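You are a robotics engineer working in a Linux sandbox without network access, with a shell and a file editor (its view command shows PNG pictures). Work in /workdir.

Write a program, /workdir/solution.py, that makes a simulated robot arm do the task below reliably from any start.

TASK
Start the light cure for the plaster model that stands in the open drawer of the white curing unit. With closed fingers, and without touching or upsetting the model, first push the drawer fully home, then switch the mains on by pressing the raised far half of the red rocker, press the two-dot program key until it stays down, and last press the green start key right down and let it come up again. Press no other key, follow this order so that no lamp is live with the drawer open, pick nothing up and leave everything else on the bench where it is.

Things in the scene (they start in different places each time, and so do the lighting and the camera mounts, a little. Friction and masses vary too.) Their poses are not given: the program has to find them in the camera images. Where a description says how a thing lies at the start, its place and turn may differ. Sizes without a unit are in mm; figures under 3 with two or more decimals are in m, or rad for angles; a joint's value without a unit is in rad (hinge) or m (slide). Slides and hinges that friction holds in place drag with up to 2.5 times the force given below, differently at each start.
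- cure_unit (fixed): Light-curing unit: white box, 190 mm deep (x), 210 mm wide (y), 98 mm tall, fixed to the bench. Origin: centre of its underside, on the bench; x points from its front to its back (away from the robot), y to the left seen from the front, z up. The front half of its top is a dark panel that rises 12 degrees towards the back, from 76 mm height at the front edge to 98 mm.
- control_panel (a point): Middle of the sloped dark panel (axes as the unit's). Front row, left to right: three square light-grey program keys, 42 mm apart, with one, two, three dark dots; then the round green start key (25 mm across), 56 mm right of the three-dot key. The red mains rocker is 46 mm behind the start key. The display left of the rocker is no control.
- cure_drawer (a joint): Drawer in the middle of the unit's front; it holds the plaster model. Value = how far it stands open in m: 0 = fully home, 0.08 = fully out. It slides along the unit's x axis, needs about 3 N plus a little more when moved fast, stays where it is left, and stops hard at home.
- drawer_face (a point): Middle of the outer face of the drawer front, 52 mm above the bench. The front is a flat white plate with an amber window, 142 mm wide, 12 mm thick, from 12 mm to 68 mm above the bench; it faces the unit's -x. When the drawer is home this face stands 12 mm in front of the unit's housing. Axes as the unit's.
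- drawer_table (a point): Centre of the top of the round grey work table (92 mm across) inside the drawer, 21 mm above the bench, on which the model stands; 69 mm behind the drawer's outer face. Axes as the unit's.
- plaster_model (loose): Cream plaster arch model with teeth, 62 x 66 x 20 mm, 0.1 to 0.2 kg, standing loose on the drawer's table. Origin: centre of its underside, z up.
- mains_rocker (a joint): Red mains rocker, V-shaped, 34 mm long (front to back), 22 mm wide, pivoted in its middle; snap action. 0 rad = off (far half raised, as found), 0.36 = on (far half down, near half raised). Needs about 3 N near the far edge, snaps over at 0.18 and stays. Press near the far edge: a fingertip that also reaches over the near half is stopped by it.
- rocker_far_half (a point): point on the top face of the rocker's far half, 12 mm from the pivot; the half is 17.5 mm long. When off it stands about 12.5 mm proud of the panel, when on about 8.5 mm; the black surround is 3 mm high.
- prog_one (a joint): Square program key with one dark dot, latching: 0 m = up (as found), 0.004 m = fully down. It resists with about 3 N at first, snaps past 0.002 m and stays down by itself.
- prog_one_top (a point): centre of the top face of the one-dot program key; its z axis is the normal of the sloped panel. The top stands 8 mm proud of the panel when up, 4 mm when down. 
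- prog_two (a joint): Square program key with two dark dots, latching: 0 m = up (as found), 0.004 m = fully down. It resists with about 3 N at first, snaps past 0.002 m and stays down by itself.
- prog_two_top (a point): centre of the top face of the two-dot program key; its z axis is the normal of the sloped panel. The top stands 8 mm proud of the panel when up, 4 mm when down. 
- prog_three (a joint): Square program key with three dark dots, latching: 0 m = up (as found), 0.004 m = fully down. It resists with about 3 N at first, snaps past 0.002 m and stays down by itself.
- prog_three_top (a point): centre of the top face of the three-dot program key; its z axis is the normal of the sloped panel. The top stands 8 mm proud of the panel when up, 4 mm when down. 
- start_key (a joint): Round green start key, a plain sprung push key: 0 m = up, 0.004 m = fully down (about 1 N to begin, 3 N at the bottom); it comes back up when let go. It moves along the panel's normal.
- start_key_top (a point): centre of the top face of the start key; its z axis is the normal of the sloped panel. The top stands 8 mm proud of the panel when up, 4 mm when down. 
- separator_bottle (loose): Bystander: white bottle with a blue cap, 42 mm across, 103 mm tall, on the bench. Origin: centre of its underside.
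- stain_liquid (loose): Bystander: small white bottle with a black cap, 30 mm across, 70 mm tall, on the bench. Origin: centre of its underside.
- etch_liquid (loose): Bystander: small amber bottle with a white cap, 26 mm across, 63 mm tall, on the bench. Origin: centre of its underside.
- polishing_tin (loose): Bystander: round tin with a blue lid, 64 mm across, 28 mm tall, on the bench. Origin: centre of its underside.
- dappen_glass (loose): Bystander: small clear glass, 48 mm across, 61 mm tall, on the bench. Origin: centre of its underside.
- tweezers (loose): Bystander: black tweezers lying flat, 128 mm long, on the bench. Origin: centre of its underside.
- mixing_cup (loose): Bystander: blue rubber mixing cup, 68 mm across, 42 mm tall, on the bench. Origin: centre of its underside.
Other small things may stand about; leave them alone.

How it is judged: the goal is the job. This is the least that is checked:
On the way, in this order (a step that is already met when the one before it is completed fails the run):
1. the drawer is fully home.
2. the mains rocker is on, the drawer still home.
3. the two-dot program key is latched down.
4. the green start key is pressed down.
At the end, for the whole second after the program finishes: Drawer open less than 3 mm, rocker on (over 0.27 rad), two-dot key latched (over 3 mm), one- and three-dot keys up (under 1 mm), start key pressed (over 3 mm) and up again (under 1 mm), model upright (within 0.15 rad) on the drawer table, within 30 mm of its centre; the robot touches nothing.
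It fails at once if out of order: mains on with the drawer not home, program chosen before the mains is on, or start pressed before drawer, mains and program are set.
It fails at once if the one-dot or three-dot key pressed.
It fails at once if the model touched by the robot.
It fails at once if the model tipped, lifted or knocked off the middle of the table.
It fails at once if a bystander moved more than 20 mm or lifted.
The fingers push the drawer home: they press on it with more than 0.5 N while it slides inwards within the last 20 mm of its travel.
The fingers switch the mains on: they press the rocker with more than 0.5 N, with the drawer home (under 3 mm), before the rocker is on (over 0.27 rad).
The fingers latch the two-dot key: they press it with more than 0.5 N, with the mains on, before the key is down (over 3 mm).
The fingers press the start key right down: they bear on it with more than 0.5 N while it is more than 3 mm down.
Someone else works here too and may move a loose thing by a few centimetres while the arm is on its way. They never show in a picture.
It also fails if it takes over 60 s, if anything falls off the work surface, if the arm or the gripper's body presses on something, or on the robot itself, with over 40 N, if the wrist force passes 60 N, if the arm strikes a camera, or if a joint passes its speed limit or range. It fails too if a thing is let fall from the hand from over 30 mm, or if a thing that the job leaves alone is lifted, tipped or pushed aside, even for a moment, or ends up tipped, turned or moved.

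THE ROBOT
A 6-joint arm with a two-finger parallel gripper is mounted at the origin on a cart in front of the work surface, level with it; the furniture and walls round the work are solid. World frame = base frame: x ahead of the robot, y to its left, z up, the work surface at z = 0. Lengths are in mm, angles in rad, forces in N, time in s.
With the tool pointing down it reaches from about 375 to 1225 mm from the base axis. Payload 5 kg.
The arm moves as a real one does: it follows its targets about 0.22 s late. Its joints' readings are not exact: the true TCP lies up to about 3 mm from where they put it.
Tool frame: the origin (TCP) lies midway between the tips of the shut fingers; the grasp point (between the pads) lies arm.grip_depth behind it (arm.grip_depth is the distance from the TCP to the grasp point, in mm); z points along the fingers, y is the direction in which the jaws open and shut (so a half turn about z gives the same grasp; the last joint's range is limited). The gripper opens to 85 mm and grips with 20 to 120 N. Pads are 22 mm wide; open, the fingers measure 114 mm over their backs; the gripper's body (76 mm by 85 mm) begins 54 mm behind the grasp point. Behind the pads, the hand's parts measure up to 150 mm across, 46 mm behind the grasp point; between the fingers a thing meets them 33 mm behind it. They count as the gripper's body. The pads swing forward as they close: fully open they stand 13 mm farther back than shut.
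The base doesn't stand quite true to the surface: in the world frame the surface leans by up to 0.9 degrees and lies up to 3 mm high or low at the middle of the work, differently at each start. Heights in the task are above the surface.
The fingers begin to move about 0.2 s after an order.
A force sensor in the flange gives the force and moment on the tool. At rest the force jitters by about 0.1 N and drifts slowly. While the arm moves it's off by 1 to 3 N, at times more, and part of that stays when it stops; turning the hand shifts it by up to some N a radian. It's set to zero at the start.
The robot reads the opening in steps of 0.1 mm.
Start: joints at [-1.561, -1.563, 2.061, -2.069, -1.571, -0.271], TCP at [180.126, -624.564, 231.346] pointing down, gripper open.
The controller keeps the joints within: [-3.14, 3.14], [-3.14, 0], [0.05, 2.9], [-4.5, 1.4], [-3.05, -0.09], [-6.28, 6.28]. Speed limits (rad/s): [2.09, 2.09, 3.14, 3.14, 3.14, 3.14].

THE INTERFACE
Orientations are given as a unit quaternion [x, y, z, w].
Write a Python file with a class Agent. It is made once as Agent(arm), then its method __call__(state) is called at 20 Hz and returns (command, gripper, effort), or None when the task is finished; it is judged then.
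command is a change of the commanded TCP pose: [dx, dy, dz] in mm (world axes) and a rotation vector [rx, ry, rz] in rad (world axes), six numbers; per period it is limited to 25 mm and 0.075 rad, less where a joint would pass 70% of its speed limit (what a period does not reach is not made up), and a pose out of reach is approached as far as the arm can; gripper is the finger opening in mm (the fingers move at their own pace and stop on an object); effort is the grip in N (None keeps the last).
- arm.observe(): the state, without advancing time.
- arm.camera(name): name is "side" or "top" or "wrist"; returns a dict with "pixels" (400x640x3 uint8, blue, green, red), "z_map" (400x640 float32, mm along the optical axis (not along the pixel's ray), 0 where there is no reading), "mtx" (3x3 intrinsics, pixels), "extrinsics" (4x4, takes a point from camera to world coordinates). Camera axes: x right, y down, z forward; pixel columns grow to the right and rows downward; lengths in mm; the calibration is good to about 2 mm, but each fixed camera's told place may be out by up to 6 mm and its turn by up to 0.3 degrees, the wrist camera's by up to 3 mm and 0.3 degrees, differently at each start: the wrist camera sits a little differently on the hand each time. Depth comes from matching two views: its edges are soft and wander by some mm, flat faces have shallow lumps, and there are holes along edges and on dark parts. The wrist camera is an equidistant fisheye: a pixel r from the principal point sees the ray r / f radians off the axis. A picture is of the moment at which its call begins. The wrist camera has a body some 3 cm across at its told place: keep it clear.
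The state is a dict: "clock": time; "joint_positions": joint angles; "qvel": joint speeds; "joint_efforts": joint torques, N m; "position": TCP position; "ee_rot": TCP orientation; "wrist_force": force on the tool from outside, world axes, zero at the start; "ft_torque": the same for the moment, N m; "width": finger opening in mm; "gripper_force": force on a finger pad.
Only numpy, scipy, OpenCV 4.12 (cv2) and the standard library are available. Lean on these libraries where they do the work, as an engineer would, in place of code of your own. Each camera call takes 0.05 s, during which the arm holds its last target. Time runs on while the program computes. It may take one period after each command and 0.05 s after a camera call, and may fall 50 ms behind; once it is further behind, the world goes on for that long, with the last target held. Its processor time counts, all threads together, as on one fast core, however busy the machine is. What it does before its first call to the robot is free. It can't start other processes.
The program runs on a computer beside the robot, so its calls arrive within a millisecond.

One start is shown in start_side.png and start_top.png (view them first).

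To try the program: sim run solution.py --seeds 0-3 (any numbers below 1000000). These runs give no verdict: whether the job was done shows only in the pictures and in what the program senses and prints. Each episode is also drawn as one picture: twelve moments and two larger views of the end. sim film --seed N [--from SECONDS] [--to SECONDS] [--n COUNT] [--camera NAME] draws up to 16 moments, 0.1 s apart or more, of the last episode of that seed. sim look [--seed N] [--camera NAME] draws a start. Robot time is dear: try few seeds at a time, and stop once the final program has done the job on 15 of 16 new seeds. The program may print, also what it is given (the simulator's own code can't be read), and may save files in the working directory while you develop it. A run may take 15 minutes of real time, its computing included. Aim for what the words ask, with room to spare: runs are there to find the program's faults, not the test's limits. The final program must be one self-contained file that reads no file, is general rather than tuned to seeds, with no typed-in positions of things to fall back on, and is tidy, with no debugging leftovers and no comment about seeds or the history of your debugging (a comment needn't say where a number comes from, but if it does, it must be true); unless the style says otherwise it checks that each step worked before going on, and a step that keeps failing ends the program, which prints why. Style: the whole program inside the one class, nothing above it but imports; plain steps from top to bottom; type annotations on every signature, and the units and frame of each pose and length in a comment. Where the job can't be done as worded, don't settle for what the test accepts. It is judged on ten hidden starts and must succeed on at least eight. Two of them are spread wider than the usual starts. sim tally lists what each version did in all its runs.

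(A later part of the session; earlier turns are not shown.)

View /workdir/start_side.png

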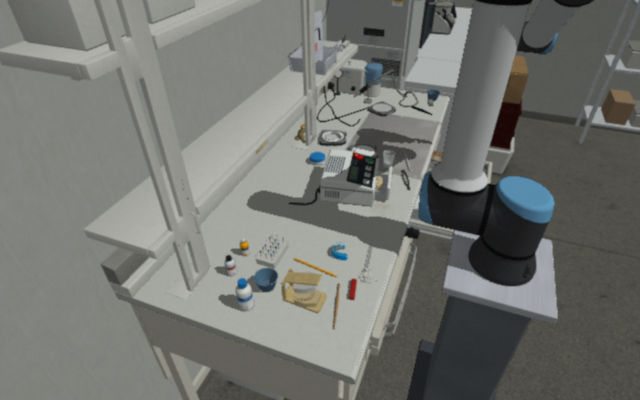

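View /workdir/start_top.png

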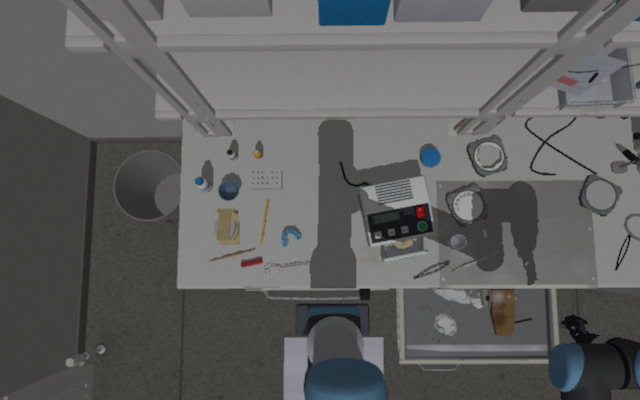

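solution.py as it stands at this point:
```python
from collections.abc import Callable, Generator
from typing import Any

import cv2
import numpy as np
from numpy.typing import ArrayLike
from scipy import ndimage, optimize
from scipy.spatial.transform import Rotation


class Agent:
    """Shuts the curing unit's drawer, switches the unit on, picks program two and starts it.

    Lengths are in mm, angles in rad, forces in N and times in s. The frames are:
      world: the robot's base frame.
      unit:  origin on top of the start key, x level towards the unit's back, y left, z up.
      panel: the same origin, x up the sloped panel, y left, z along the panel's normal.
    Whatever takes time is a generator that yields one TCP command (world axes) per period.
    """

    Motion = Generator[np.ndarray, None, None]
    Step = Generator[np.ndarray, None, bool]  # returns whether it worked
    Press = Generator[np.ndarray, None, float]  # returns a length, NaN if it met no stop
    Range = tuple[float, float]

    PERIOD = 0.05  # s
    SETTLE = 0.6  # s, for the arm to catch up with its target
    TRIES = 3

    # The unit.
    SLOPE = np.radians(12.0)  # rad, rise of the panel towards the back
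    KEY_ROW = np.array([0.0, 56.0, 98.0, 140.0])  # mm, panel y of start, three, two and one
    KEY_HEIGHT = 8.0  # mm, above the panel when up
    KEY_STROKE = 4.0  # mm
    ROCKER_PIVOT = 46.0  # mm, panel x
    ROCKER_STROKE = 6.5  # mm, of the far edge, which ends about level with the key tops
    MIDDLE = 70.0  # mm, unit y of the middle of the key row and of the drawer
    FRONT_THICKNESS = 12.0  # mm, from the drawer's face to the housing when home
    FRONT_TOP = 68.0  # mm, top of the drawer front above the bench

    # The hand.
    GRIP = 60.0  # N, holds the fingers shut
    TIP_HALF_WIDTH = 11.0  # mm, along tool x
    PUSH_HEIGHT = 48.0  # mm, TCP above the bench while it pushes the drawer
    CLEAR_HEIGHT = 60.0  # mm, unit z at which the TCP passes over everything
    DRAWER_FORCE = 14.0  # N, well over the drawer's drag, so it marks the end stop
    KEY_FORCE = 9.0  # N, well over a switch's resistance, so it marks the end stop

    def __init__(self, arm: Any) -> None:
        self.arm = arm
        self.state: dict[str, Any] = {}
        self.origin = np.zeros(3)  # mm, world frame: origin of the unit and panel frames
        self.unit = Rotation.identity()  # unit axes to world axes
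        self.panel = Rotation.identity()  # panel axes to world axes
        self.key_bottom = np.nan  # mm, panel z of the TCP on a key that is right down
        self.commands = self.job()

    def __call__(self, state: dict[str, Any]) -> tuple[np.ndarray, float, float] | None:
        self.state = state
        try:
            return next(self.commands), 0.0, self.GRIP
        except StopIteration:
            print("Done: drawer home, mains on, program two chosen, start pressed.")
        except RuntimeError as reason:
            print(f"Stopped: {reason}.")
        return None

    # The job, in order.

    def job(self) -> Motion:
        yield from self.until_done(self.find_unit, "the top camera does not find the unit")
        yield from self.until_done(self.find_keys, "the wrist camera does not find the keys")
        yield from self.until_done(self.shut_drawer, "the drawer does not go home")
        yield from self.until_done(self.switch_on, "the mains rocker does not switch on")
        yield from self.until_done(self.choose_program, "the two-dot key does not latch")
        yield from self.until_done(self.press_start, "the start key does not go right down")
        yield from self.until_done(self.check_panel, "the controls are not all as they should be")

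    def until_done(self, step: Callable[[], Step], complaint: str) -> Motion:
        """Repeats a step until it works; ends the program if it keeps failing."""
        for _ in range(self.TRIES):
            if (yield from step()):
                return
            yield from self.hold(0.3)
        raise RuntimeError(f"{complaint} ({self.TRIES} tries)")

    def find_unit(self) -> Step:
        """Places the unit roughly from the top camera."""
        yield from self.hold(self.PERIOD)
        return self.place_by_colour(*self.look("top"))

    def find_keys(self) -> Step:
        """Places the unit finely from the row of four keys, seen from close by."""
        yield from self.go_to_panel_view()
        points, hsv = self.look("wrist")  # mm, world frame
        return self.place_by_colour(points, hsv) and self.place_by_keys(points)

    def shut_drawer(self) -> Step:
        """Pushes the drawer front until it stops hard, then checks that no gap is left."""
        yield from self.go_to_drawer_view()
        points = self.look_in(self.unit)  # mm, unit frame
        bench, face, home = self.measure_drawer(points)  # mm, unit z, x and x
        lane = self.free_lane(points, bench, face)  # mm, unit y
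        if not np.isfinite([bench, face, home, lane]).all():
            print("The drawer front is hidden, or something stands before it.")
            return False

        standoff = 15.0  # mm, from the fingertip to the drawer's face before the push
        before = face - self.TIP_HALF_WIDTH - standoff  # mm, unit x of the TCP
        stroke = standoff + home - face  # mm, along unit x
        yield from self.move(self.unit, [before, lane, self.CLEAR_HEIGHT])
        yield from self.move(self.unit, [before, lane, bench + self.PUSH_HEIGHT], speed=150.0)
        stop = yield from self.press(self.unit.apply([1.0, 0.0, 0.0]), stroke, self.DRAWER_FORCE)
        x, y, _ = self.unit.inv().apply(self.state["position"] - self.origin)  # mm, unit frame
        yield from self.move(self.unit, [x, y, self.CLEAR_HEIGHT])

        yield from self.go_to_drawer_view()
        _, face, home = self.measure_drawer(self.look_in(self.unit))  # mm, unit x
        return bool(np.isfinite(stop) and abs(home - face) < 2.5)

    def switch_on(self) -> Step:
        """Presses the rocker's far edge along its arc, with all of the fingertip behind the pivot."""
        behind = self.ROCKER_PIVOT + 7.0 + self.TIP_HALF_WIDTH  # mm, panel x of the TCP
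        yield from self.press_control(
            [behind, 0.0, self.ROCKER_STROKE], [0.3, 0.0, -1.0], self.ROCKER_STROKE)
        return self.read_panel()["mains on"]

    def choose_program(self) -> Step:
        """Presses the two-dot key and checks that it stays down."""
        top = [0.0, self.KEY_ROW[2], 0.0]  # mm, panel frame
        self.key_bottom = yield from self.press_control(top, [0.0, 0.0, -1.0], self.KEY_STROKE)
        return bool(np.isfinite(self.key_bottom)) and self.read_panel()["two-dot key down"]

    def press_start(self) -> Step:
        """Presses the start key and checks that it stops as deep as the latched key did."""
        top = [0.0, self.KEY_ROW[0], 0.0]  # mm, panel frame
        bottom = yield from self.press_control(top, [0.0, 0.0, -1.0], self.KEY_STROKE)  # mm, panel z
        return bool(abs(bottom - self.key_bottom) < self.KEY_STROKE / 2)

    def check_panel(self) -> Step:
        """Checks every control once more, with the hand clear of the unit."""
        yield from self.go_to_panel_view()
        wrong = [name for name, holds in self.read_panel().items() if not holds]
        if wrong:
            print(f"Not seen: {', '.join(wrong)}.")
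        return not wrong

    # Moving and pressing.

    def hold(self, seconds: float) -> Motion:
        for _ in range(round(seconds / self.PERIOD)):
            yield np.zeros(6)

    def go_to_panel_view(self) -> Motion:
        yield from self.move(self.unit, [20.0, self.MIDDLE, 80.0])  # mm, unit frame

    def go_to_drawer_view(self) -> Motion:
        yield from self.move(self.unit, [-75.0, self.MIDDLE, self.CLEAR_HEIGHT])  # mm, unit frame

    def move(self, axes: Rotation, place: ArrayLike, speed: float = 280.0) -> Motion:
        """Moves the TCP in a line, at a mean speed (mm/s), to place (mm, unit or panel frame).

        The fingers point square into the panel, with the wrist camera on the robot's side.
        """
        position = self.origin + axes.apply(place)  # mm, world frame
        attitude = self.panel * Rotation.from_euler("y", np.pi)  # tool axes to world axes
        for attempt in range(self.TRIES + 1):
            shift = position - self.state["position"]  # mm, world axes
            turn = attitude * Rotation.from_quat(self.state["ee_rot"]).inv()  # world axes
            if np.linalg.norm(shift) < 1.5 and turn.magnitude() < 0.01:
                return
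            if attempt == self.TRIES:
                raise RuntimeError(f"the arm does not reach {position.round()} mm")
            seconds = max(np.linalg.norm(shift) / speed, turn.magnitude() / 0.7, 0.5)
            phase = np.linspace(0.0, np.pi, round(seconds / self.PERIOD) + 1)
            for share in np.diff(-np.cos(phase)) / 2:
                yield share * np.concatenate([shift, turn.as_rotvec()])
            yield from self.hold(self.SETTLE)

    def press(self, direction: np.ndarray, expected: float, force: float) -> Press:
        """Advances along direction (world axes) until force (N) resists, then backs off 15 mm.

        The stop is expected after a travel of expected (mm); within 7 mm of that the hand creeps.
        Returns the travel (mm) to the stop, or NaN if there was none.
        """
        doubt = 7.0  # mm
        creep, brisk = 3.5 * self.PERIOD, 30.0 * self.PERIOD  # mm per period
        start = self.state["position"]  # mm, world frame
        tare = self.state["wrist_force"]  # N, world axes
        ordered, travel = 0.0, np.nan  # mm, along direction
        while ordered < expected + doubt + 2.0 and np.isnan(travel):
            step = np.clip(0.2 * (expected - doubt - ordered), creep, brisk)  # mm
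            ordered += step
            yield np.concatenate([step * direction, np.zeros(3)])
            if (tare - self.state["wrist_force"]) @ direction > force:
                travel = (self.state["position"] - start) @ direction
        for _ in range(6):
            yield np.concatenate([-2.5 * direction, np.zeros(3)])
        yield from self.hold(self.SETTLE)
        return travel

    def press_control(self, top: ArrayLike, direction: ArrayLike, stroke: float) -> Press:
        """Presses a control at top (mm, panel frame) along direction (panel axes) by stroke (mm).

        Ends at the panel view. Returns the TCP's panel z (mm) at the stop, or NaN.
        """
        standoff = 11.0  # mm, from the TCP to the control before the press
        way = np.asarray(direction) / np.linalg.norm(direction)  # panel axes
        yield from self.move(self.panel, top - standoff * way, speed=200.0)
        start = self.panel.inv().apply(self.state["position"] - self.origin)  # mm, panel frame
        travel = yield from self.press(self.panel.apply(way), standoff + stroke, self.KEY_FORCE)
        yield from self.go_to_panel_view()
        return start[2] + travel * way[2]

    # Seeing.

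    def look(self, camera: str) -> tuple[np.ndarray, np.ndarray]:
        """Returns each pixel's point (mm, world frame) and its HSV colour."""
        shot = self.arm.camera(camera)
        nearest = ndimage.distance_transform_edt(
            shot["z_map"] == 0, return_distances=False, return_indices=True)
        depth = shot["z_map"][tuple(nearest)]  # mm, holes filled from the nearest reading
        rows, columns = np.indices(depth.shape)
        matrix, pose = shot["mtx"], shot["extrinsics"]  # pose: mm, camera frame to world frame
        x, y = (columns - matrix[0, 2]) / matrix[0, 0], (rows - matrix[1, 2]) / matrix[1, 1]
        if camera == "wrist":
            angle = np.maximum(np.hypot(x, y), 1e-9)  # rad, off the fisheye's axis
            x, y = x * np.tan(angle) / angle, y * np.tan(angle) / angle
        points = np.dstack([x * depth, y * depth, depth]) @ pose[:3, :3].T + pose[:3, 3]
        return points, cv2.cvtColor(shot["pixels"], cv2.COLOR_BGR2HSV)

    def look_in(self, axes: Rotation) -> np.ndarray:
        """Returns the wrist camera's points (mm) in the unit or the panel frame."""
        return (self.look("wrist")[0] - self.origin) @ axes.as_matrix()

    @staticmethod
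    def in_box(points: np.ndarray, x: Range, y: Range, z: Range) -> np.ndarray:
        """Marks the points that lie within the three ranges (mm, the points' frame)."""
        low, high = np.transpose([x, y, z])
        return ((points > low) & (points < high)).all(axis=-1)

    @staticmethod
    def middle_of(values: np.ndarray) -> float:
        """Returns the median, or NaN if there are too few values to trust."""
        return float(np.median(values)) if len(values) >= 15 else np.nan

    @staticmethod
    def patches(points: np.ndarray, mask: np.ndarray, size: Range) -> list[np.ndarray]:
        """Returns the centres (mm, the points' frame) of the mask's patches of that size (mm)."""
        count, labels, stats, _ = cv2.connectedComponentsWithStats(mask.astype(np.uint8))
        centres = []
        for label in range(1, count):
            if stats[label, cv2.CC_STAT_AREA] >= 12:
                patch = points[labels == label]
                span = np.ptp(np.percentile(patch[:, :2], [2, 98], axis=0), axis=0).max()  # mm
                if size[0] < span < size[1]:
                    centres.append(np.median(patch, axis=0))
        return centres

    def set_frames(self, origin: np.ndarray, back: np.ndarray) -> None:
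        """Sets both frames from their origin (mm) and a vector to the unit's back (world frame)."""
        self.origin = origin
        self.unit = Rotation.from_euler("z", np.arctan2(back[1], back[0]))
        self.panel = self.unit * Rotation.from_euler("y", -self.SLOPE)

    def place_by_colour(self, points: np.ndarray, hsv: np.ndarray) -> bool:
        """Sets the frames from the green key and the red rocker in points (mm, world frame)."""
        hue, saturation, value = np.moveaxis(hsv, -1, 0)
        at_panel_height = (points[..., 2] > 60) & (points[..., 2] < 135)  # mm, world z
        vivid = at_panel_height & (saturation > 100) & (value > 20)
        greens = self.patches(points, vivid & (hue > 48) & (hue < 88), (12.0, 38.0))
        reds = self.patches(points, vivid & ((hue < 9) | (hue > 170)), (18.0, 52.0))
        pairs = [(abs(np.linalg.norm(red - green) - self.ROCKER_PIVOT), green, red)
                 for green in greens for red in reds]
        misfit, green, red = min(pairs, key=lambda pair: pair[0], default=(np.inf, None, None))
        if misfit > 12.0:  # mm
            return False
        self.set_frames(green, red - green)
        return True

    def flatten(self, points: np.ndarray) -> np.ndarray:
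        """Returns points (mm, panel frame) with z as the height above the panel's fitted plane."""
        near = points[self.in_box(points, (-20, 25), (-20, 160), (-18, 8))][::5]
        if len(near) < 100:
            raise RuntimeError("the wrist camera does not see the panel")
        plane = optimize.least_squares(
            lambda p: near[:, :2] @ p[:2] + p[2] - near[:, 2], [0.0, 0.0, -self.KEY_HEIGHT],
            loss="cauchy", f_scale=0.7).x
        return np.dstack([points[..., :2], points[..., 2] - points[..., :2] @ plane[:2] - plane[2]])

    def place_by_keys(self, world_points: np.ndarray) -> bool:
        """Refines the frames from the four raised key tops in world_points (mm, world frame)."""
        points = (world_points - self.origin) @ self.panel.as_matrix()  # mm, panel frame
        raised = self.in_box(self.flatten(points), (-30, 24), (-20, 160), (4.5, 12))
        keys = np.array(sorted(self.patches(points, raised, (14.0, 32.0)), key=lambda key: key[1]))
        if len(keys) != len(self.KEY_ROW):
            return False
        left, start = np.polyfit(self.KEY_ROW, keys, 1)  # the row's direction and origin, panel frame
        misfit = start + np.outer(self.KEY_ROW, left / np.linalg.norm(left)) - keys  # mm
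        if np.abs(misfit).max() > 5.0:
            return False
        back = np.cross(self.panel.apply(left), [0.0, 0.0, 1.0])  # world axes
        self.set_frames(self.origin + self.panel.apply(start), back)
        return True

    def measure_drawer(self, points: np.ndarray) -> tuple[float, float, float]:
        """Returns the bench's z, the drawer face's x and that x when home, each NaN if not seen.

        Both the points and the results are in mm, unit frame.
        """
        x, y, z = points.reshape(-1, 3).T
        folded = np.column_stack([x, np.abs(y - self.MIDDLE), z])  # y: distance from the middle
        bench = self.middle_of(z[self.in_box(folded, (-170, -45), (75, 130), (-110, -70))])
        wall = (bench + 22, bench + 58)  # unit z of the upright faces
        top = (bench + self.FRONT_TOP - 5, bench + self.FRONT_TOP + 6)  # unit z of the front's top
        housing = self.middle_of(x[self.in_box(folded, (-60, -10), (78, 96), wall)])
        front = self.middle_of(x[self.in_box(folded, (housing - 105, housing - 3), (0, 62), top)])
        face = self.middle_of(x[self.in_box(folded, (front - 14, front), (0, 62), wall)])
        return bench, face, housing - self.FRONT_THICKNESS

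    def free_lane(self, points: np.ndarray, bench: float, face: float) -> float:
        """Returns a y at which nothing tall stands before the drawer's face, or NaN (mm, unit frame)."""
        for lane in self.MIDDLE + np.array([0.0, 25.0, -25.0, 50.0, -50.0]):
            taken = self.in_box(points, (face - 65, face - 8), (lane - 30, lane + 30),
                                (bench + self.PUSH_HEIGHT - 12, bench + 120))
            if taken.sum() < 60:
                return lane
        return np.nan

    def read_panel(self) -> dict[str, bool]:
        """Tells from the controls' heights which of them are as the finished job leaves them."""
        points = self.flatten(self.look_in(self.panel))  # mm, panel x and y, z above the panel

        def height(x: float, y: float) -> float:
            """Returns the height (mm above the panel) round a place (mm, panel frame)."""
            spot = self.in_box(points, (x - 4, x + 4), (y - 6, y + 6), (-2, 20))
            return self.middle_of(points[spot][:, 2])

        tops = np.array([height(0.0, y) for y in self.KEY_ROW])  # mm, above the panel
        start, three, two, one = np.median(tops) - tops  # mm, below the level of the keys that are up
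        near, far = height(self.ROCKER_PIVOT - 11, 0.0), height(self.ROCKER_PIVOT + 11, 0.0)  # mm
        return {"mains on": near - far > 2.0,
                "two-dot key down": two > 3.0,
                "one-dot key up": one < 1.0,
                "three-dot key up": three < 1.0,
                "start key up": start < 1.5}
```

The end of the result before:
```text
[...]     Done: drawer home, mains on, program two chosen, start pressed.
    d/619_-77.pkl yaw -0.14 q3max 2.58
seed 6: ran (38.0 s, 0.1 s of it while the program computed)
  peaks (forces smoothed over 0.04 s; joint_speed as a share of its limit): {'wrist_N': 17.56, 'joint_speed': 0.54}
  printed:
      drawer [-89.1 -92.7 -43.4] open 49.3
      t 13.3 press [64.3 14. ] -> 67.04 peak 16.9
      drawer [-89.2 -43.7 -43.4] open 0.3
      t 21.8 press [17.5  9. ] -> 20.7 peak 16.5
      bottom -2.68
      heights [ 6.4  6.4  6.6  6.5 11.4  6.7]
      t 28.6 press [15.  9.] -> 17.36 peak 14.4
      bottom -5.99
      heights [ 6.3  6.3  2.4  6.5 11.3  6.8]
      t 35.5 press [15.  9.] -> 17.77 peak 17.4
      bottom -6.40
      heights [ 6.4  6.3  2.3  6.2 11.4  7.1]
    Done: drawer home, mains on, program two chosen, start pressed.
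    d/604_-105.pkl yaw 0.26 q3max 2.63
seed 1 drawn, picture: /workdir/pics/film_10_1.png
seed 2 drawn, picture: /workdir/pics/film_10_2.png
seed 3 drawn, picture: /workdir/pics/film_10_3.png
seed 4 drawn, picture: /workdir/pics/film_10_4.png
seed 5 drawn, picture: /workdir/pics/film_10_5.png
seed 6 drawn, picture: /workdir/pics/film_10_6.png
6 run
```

```bash
cd /workdir; sim film --seed 3 --from 7 --to 13 --n 8 --camera wrist; sim film --seed 5 --from 18 --to 33 --n 16 --camera wrist; sim film --seed 3 --from 7 --to 13 --n 8 --camera side
```

```text
picture: /workdir/pics/part_0_3.png
picture: /workdir/pics/part_1_5.png
picture: /workdir/pics/part_2_3.png
```

View /workdir/pics/part_0_3.png

View /workdir/pics/part_1_5.png

View /workdir/pics/part_2_3.png

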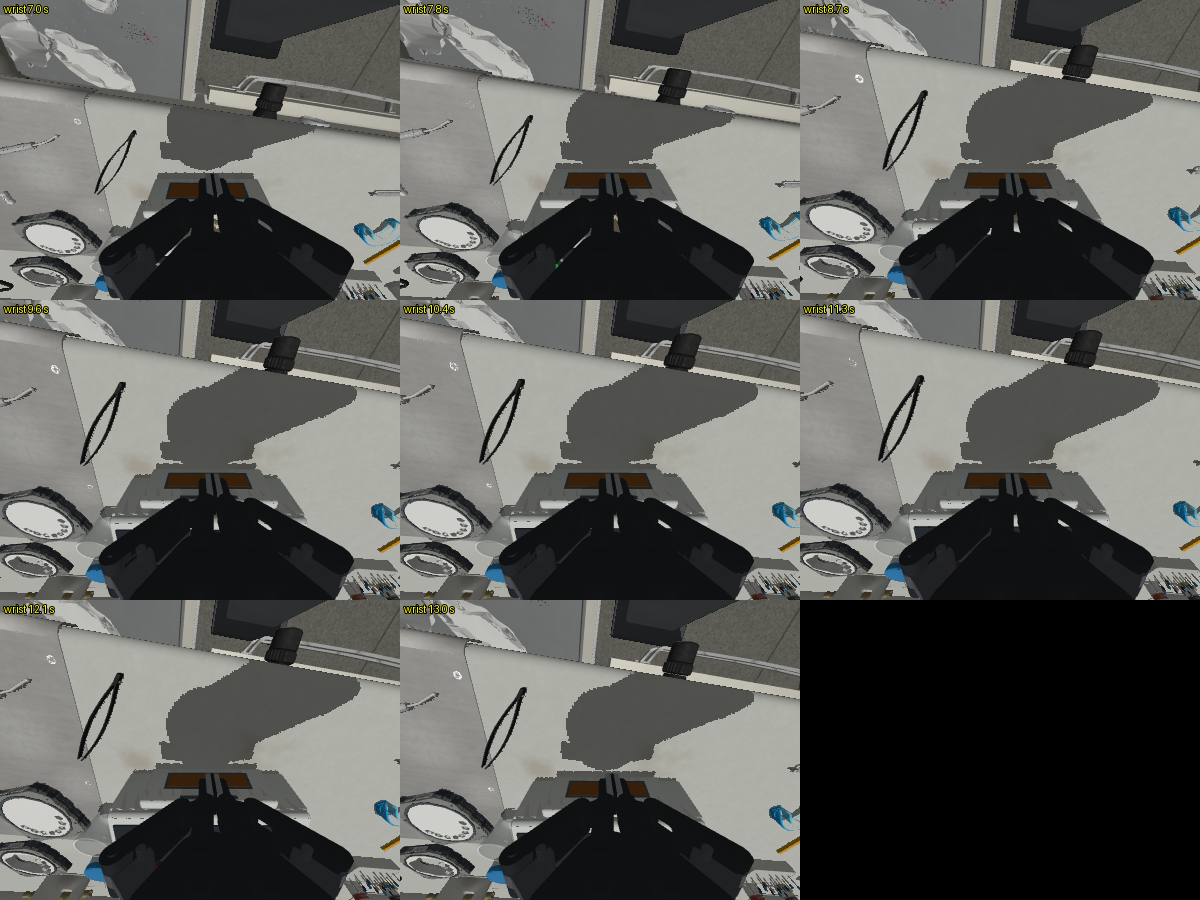

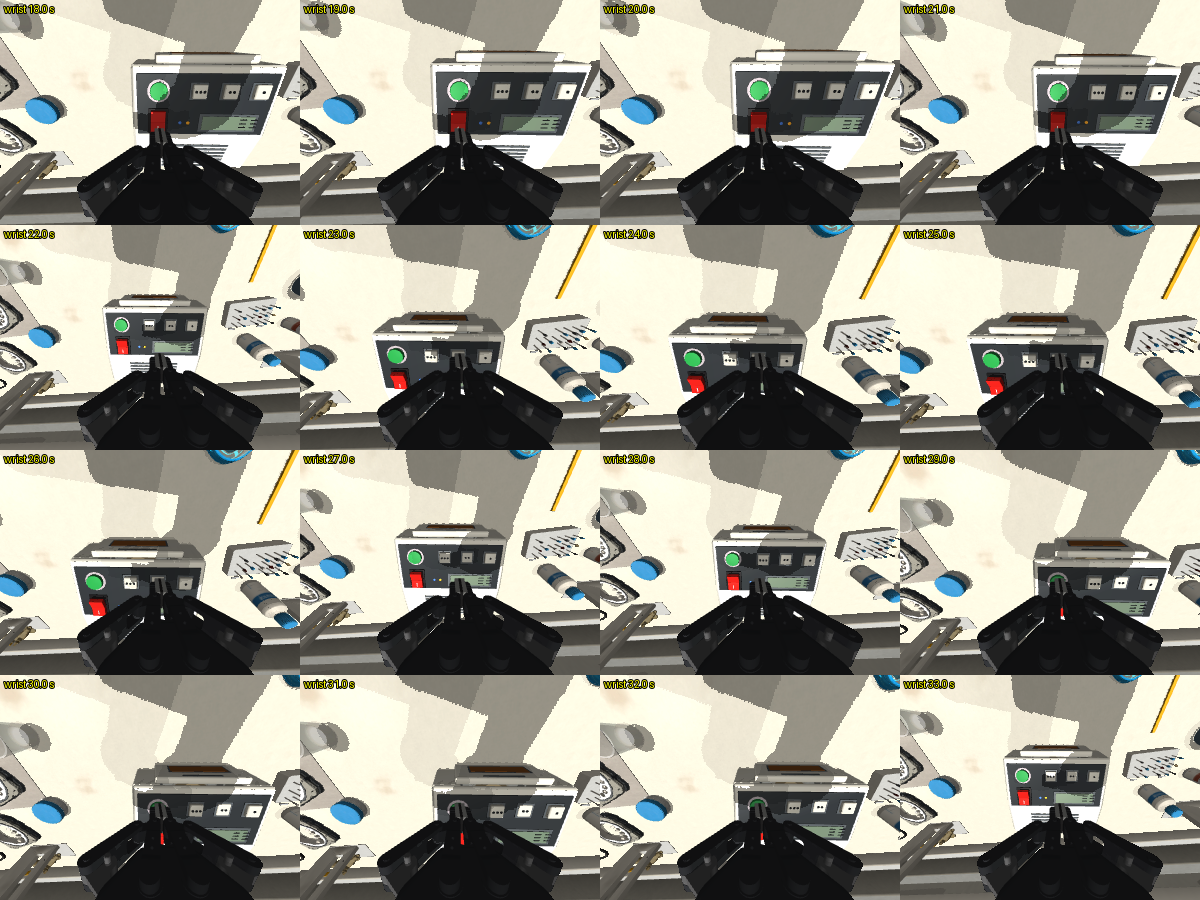

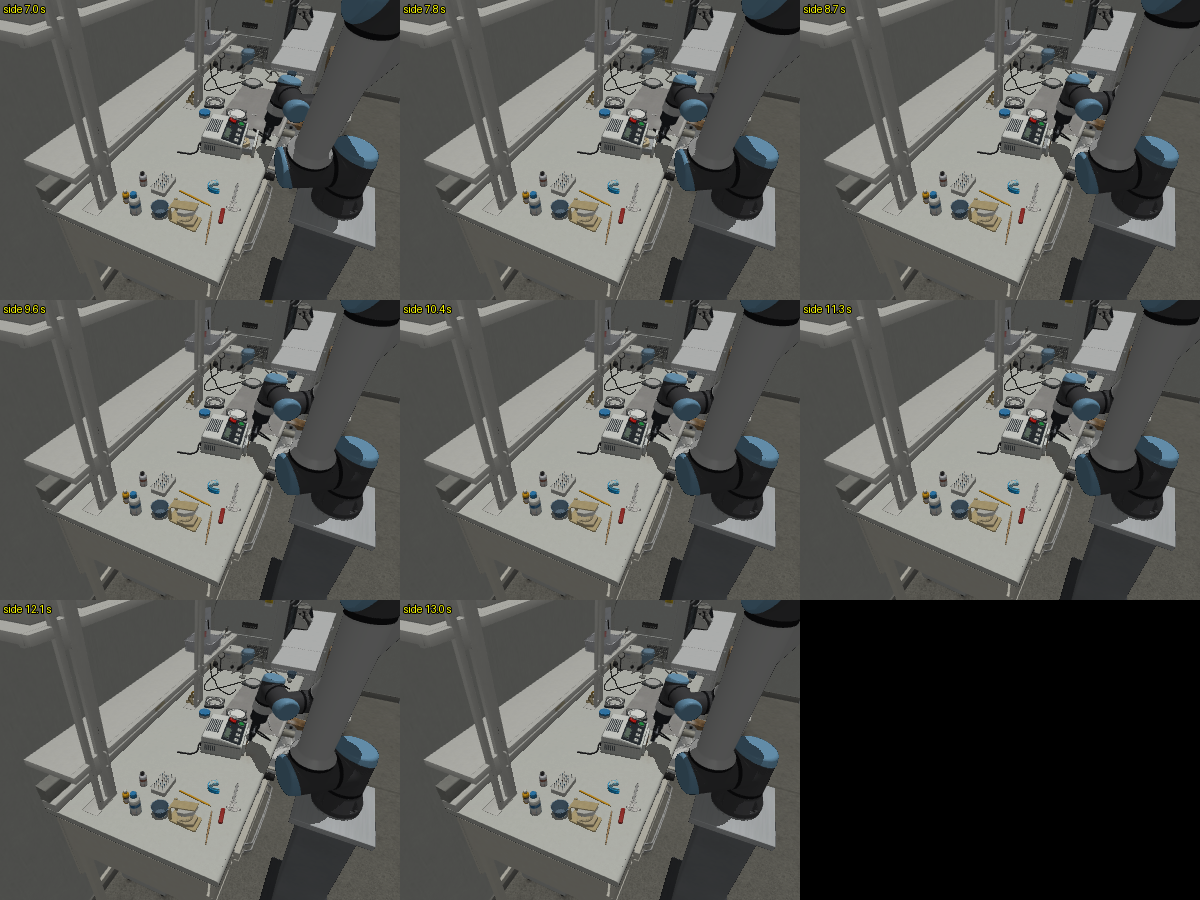

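```bash
cd /workdir; cat > off.py <<'E'
import pickle,glob,numpy as np,cv2
from solution import Agent
class A:
    def camera(s,n): return s.shot
for f in sorted(glob.glob('d/*.pkl')):
    d=pickle.load(open(f,'rb')); S=d['shots']; true=S[2][2]; yaw=S[2][3].as_rotvec()[2]
    out=[]
    for g in (0.35,0.6,1,1.3,1.6,(0.8,1,1.2),(1.2,1,0.8)):
        arm=A(); a=Agent(arm); r=''
        for k in (0,1):
            s=dict(S[k][1]); s['pixels']=np.clip(s['pixels']*np.array(g),0,255).astype('u1'); arm.shot=s
            p,h=a.look(S[k][0]); ok=a.place_by_colour(p,h)
            r+=' %.0f/%.2f'%(np.linalg.norm(a.origin-true),a.unit.as_rotvec()[2]-yaw) if ok else ' FAIL'
            if g==1:
                m=np.linalg.norm(p-true,axis=-1)<9; r+=str(np.median(h[m],0).astype(int))
        r+=' K' if ok and a.place_by_keys(p) else ' noK'
        out.append(r)
    print(f,'|'.join(out))
E
python3 off.py
```

```text
d/481_-247.pkl  6/0.00 1/-0.01 K| 6/0.01 1/-0.02 K| 6/0.01[ 69 183 112] 1/-0.02[ 67 152 183] K| 6/0.01 1/-0.02 K| 6/0.01 1/-0.02 K| 6/0.03 1/-0.01 K| 6/0.01 0/-0.01 K
d/507_-59.pkl  11/-0.00 1/0.00 K| 11/-0.02 1/-0.00 K| 11/-0.02[ 68 178 119] 1/-0.00[ 68 151 151] K| 11/-0.02 1/-0.00 K| 11/-0.02 1/0.00 K| 11/0.01 1/0.00 K| 11/-0.02 1/-0.00 K
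d/524_-51.pkl  8/-0.01 1/0.00 K| 8/0.03 1/-0.00 K| 8/0.02[ 68 177 105] 1/-0.00[ 67 164  68] K| 8/0.02 1/-0.00 K| 8/0.02 1/-0.00 K| 8/0.03 1/-0.00 K| 9/-0.05 1/-0.00 K
d/584_-141.pkl  14/-0.03 1/0.00 K| 14/-0.03 1/0.01 K| 14/-0.03[66 78 95] 1/0.01[ 66 149 142] K| 14/-0.03 1/0.01 K| 14/-0.03 1/0.01 K| 14/-0.03 1/0.00 K| 15/-0.02 1/0.01 K
d/604_-105.pkl  3/-0.00 0/-0.01 K| 3/-0.00 1/-0.01 K| 3/-0.00[ 68 145 107] 1/-0.01[ 68 156 141] K| 3/-0.00 1/-0.01 K| 3/-0.00 1/-0.01 K| 3/-0.01 0/-0.01 K| 3/-0.01 0/-0.01 K
d/619_-77.pkl  4/-0.02 0/-0.01 K| 4/-0.02 0/-0.00 K| 4/-0.02[ 68 169 133] 0/-0.00[ 67 145 180] K| 4/-0.02 0/-0.00 K| 4/-0.02 0/-0.00 K| 4/-0.02 0/-0.01 K| 4/-0.02 0/0.00 K
```

```bash
cd /workdir; python3 - <<'E'
s=open('solution.py').read()
s=s.replace("from typing import Any","from operator import itemgetter\nfrom typing import Any")
s=s.replace("key=lambda pair: pair[0]","key=itemgetter(0)").replace("key=lambda key: key[1]","key=itemgetter(1)")
old=s[s.index("        plane = optimize.least_squares("):s.index("        return np.dstack([points[..., :2]")]
s=s.replace(old,'''
        def misfit(plane: np.ndarray) -> np.ndarray:
            """Returns how far (mm) the points lie under a plane (x slope, y slope, z at the origin)."""
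            return near[:, :2] @ plane[:2] + plane[2] - near[:, 2]

        plane = optimize.least_squares(misfit, [0, 0, -self.KEY_HEIGHT], loss="cauchy", f_scale=0.7).x
''')
open('solution.py','w').write(s)
E
grep -n lambda solution.py; python3 off.py | head -2; sim run solution.py --seeds 1000-1007
```

```text
d/481_-247.pkl  6/0.00 1/-0.01 K| 6/0.01 1/-0.02 K| 6/0.01[ 69 183 112] 1/-0.02[ 67 152 183] K| 6/0.01 1/-0.02 K| 6/0.01 1/-0.02 K| 6/0.03 1/-0.01 K| 6/0.01 0/-0.01 K
d/507_-59.pkl  11/-0.00 1/0.00 K| 11/-0.02 1/-0.00 K| 11/-0.02[ 68 178 119] 1/-0.00[ 68 151 151] K| 11/-0.02 1/-0.00 K| 11/-0.02 1/0.00 K| 11/0.01 1/0.00 K| 11/-0.02 1/-0.00 K
seed 1000: ran (37.1 s, 0.15 s of it while the program computed)
  peaks (forces smoothed over 0.04 s; joint_speed as a share of its limit): {'wrist_N': 25.4, 'joint_speed': 0.58}
  printed:
    Done: drawer home, mains on, program two chosen, start pressed.
seed 1001: ran (35.7 s, 0.5 s of it while the program computed)
  peaks (forces smoothed over 0.04 s; joint_speed as a share of its limit): {'wrist_N': 19.24, 'joint_speed': 0.53}
  printed:
    Done: drawer home, mains on, program two chosen, start pressed.
seed 1002: ran (37.78 s, 0.17 s of it while the program computed)
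  peaks (forces smoothed over 0.04 s; joint_speed as a share of its limit): {'wrist_N': 24.11, 'joint_speed': 0.55}
  printed:
    Done: drawer home, mains on, program two chosen, start pressed.
seed 1003: ran (34.78 s, 0.08 s of it while the program computed)
  peaks (forces smoothed over 0.04 s; joint_speed as a share of its limit): {'wrist_N': 22.51, 'joint_speed': 0.54}
  printed:
    Done: drawer home, mains on, program two chosen, start pressed.
seed 1004: ran (37.21 s, 0.31 s of it while the program computed)
  peaks (forces smoothed over 0.04 s; joint_speed as a share of its limit): {'wrist_N': 22.15, 'joint_speed': 0.54}
  printed:
    Done: drawer home, mains on, program two chosen, start pressed.
seed 1005: ran (37.14 s, 0.24 s of it while the program computed)
  peaks (forces smoothed over 0.04 s; joint_speed as a share of its limit): {'wrist_N': 19.51, 'joint_speed': 0.52}
  printed:
    Done: drawer home, mains on, program two chosen, start pressed.
seed 1006: ran (35.43 s, 0.12 s of it while the program computed)
  peaks (forces smoothed over 0.04 s; joint_speed as a share of its limit): {'wrist_N': 26.27, 'joint_speed': 0.52}
  printed:
    Done: drawer home, mains on, program two chosen, start pressed.
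seed 1007: ran (37.72 s, 0.17 s of it while the program computed)
  peaks (forces smoothed over 0.04 s; joint_speed as a share of its limit): {'wrist_N': 25.09, 'joint_speed': 0.54}
  printed:
    Done: drawer home, mains on, program two chosen, start pressed.
seed 1000 drawn, picture: /workdir/pics/film_18_1000.png
seed 1001 drawn, picture: /workdir/pics/film_18_1001.png
seed 1002 drawn, picture: /workdir/pics/film_18_1002.png
seed 1003 drawn, picture: /workdir/pics/film_18_1003.png
seed 1004 drawn, picture: /workdir/pics/film_18_1004.png
seed 1005 drawn, picture: /workdir/pics/film_18_1005.png
seed 1006 drawn, picture: /workdir/pics/film_18_1006.png
seed 1007 drawn, picture: /workdir/pics/film_18_1007.png
8 run
```

```bash
cd /workdir; sim run solution.py --seeds 1008-1015 | grep -v drawn; sim tally; python3 - <<'E'
import cv2,glob,numpy as np
fs=sorted(glob.glob('pics/film_*_10??.png'),key=lambda f:f[-8:])
ims=[cv2.imread(f) for f in fs]
w=[cv2.resize(i[675+90:675+340,150:470],None,fx=1.25,fy=1.25) for i in ims]
cv2.imwrite('ends.png',np.vstack([np.hstack(w[k:k+4]) for k in range(0,16,4)]))
w=[np.hstack([cv2.resize(i[50:200,50:250],None,fx=1.4,fy=1.4),cv2.resize(i[500:650,950:1150],None,fx=1.4,fy=1.4)]) for i in ims]
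w.append(w[0]*0);w.append(w[0]*0)
cv2.imwrite('ba.png',np.vstack([np.hstack(w[k:k+3]) for k in range(0,18,3)]))
E
```

View /workdir/ends.png

View /workdir/ba.png

```text
seed 1008: ran (38.46 s, 0.31 s of it while the program computed)
  peaks (forces smoothed over 0.04 s; joint_speed as a share of its limit): {'wrist_N': 23.57, 'joint_speed': 0.53}
  printed:
    Done: drawer home, mains on, program two chosen, start pressed.
seed 1009: ran (35.39 s, 0.29 s of it while the program computed)
  peaks (forces smoothed over 0.04 s; joint_speed as a share of its limit): {'wrist_N': 25.42, 'joint_speed': 0.57}
  printed:
    Done: drawer home, mains on, program two chosen, start pressed.
seed 1010: ran (34.07 s, 0.37 s of it while the program computed)
  peaks (forces smoothed over 0.04 s; joint_speed as a share of its limit): {'wrist_N': 24.18, 'joint_speed': 0.53}
  printed:
    Done: drawer home, mains on, program two chosen, start pressed.
seed 1011: ran (36.05 s, 0.45 s of it while the program computed)
  peaks (forces smoothed over 0.04 s; joint_speed as a share of its limit): {'wrist_N': 25.43, 'joint_speed': 0.59}
  printed:
    Done: drawer home, mains on, program two chosen, start pressed.
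seed 1012: ran (37.08 s, 0.33 s of it while the program computed)
  peaks (forces smoothed over 0.04 s; joint_speed as a share of its limit): {'wrist_N': 19.27, 'joint_speed': 0.56}
  printed:
    Done: drawer home, mains on, program two chosen, start pressed.
seed 1013: ran (37.25 s, 0.25 s of it while the program computed)
  peaks (forces smoothed over 0.04 s; joint_speed as a share of its limit): {'wrist_N': 17.65, 'joint_speed': 0.57}
  printed:
    Done: drawer home, mains on, program two chosen, start pressed.
seed 1014: ran (38.68 s, 0.62 s of it while the program computed)
  peaks (forces smoothed over 0.04 s; joint_speed as a share of its limit): {'wrist_N': 23.11, 'joint_speed': 0.57}
  printed:
    Done: drawer home, mains on, program two chosen, start pressed.
seed 1015: ran (35.15 s, 0.75 s of it while the program computed)
  peaks (forces smoothed over 0.04 s; joint_speed as a share of its limit): {'wrist_N': 23.77, 'joint_speed': 0.54}
  printed:
    Done: drawer home, mains on, program two chosen, start pressed.
8 run
version 1, probe.py: 1 runs, on seeds 0; peak wrist force 0 N, highest fall 0 mm, largest shift of a thing to be left alone 0 mm
version 2, probe.py: 1 runs, on seeds 0; peak wrist force 0 N, highest fall 0 mm, largest shift of a thing to be left alone 0 mm
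version 3, probe.py: 1 runs, on seeds 0; peak wrist force 2 N, highest fall 0 mm, largest shift of a thing to be left alone 0 mm
version 4, dev.py: 1 runs, on seeds 0; peak wrist force 25 N, highest fall 0 mm, largest shift of a thing to be left alone 0 mm
version 5, dev.py: 6 runs, on seeds 1-6; peak wrist force 25 N, highest fall 0 mm, largest shift of a thing to be left alone 0 mm
version 6, solution.py as it stands: 16 runs, on seeds 1000-1015; peak wrist force 26 N, highest fall 0 mm, largest shift of a thing to be left alone 0 mm
```

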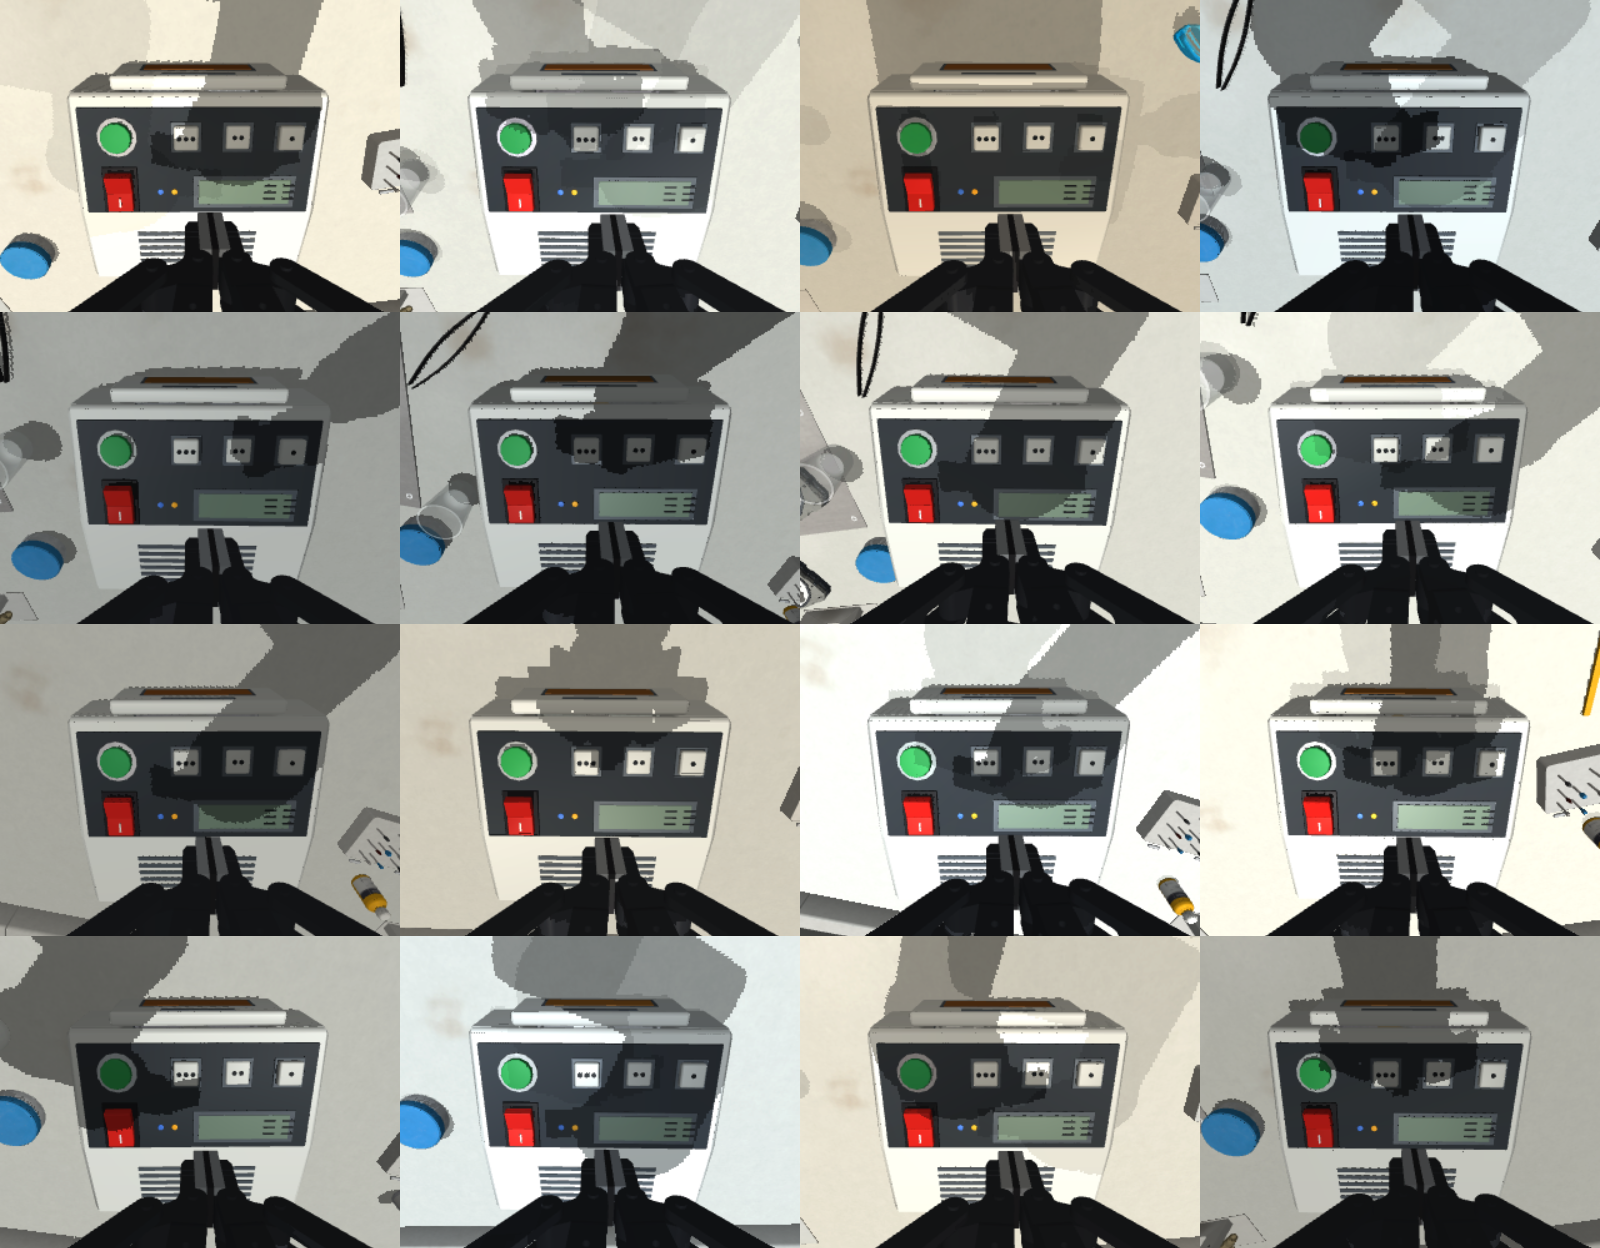

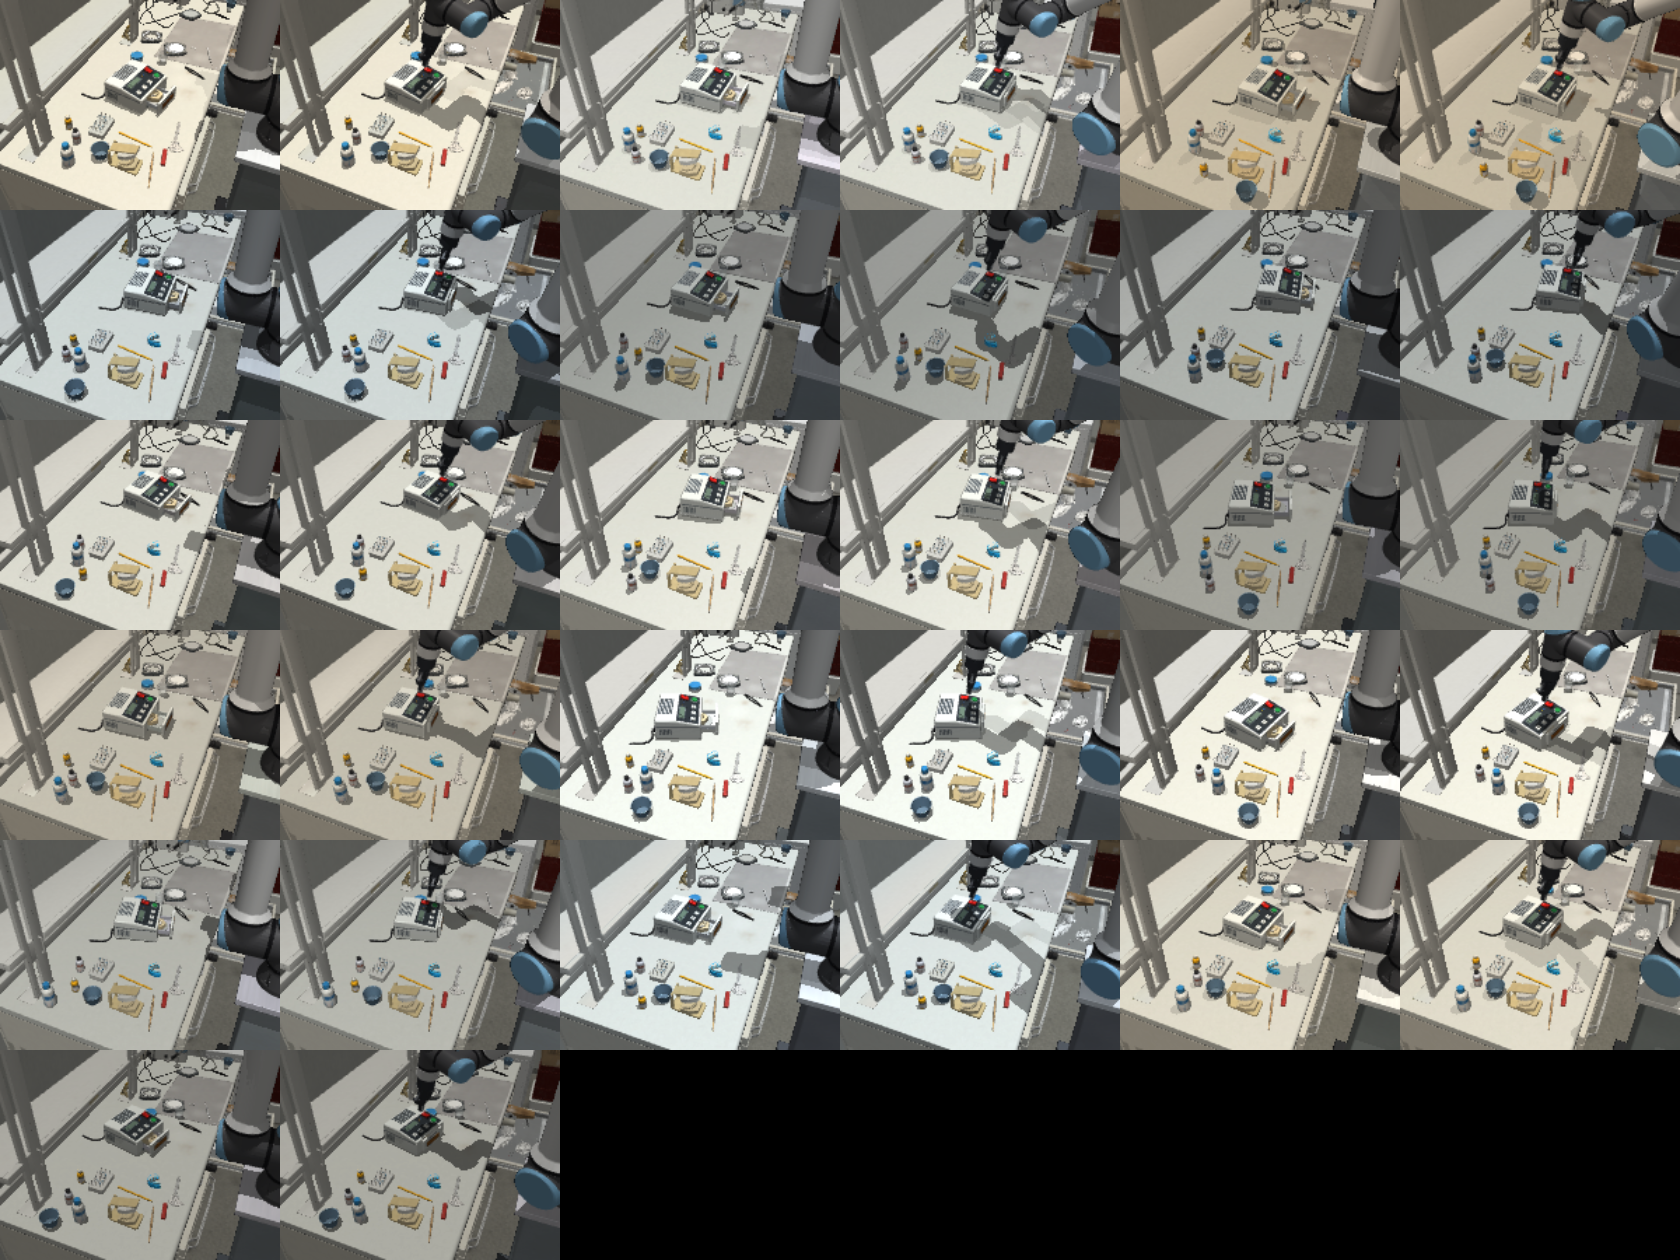

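```bash
cd /workdir; rm -rf d dev.py wrap.txt tr.py off.py an.py fk.py probe.py p?.pkl m.png n.png ends.png ba.png __pycache__; ls; sim tally | tail -1
```

```text
pics
solution.py
start_side.png
start_top.png
version 6, solution.py as it stands: 16 runs, on seeds 1000-1015; peak wrist force 26 N, highest fall 0 mm, largest shift of a thing to be left alone 0 mm
```

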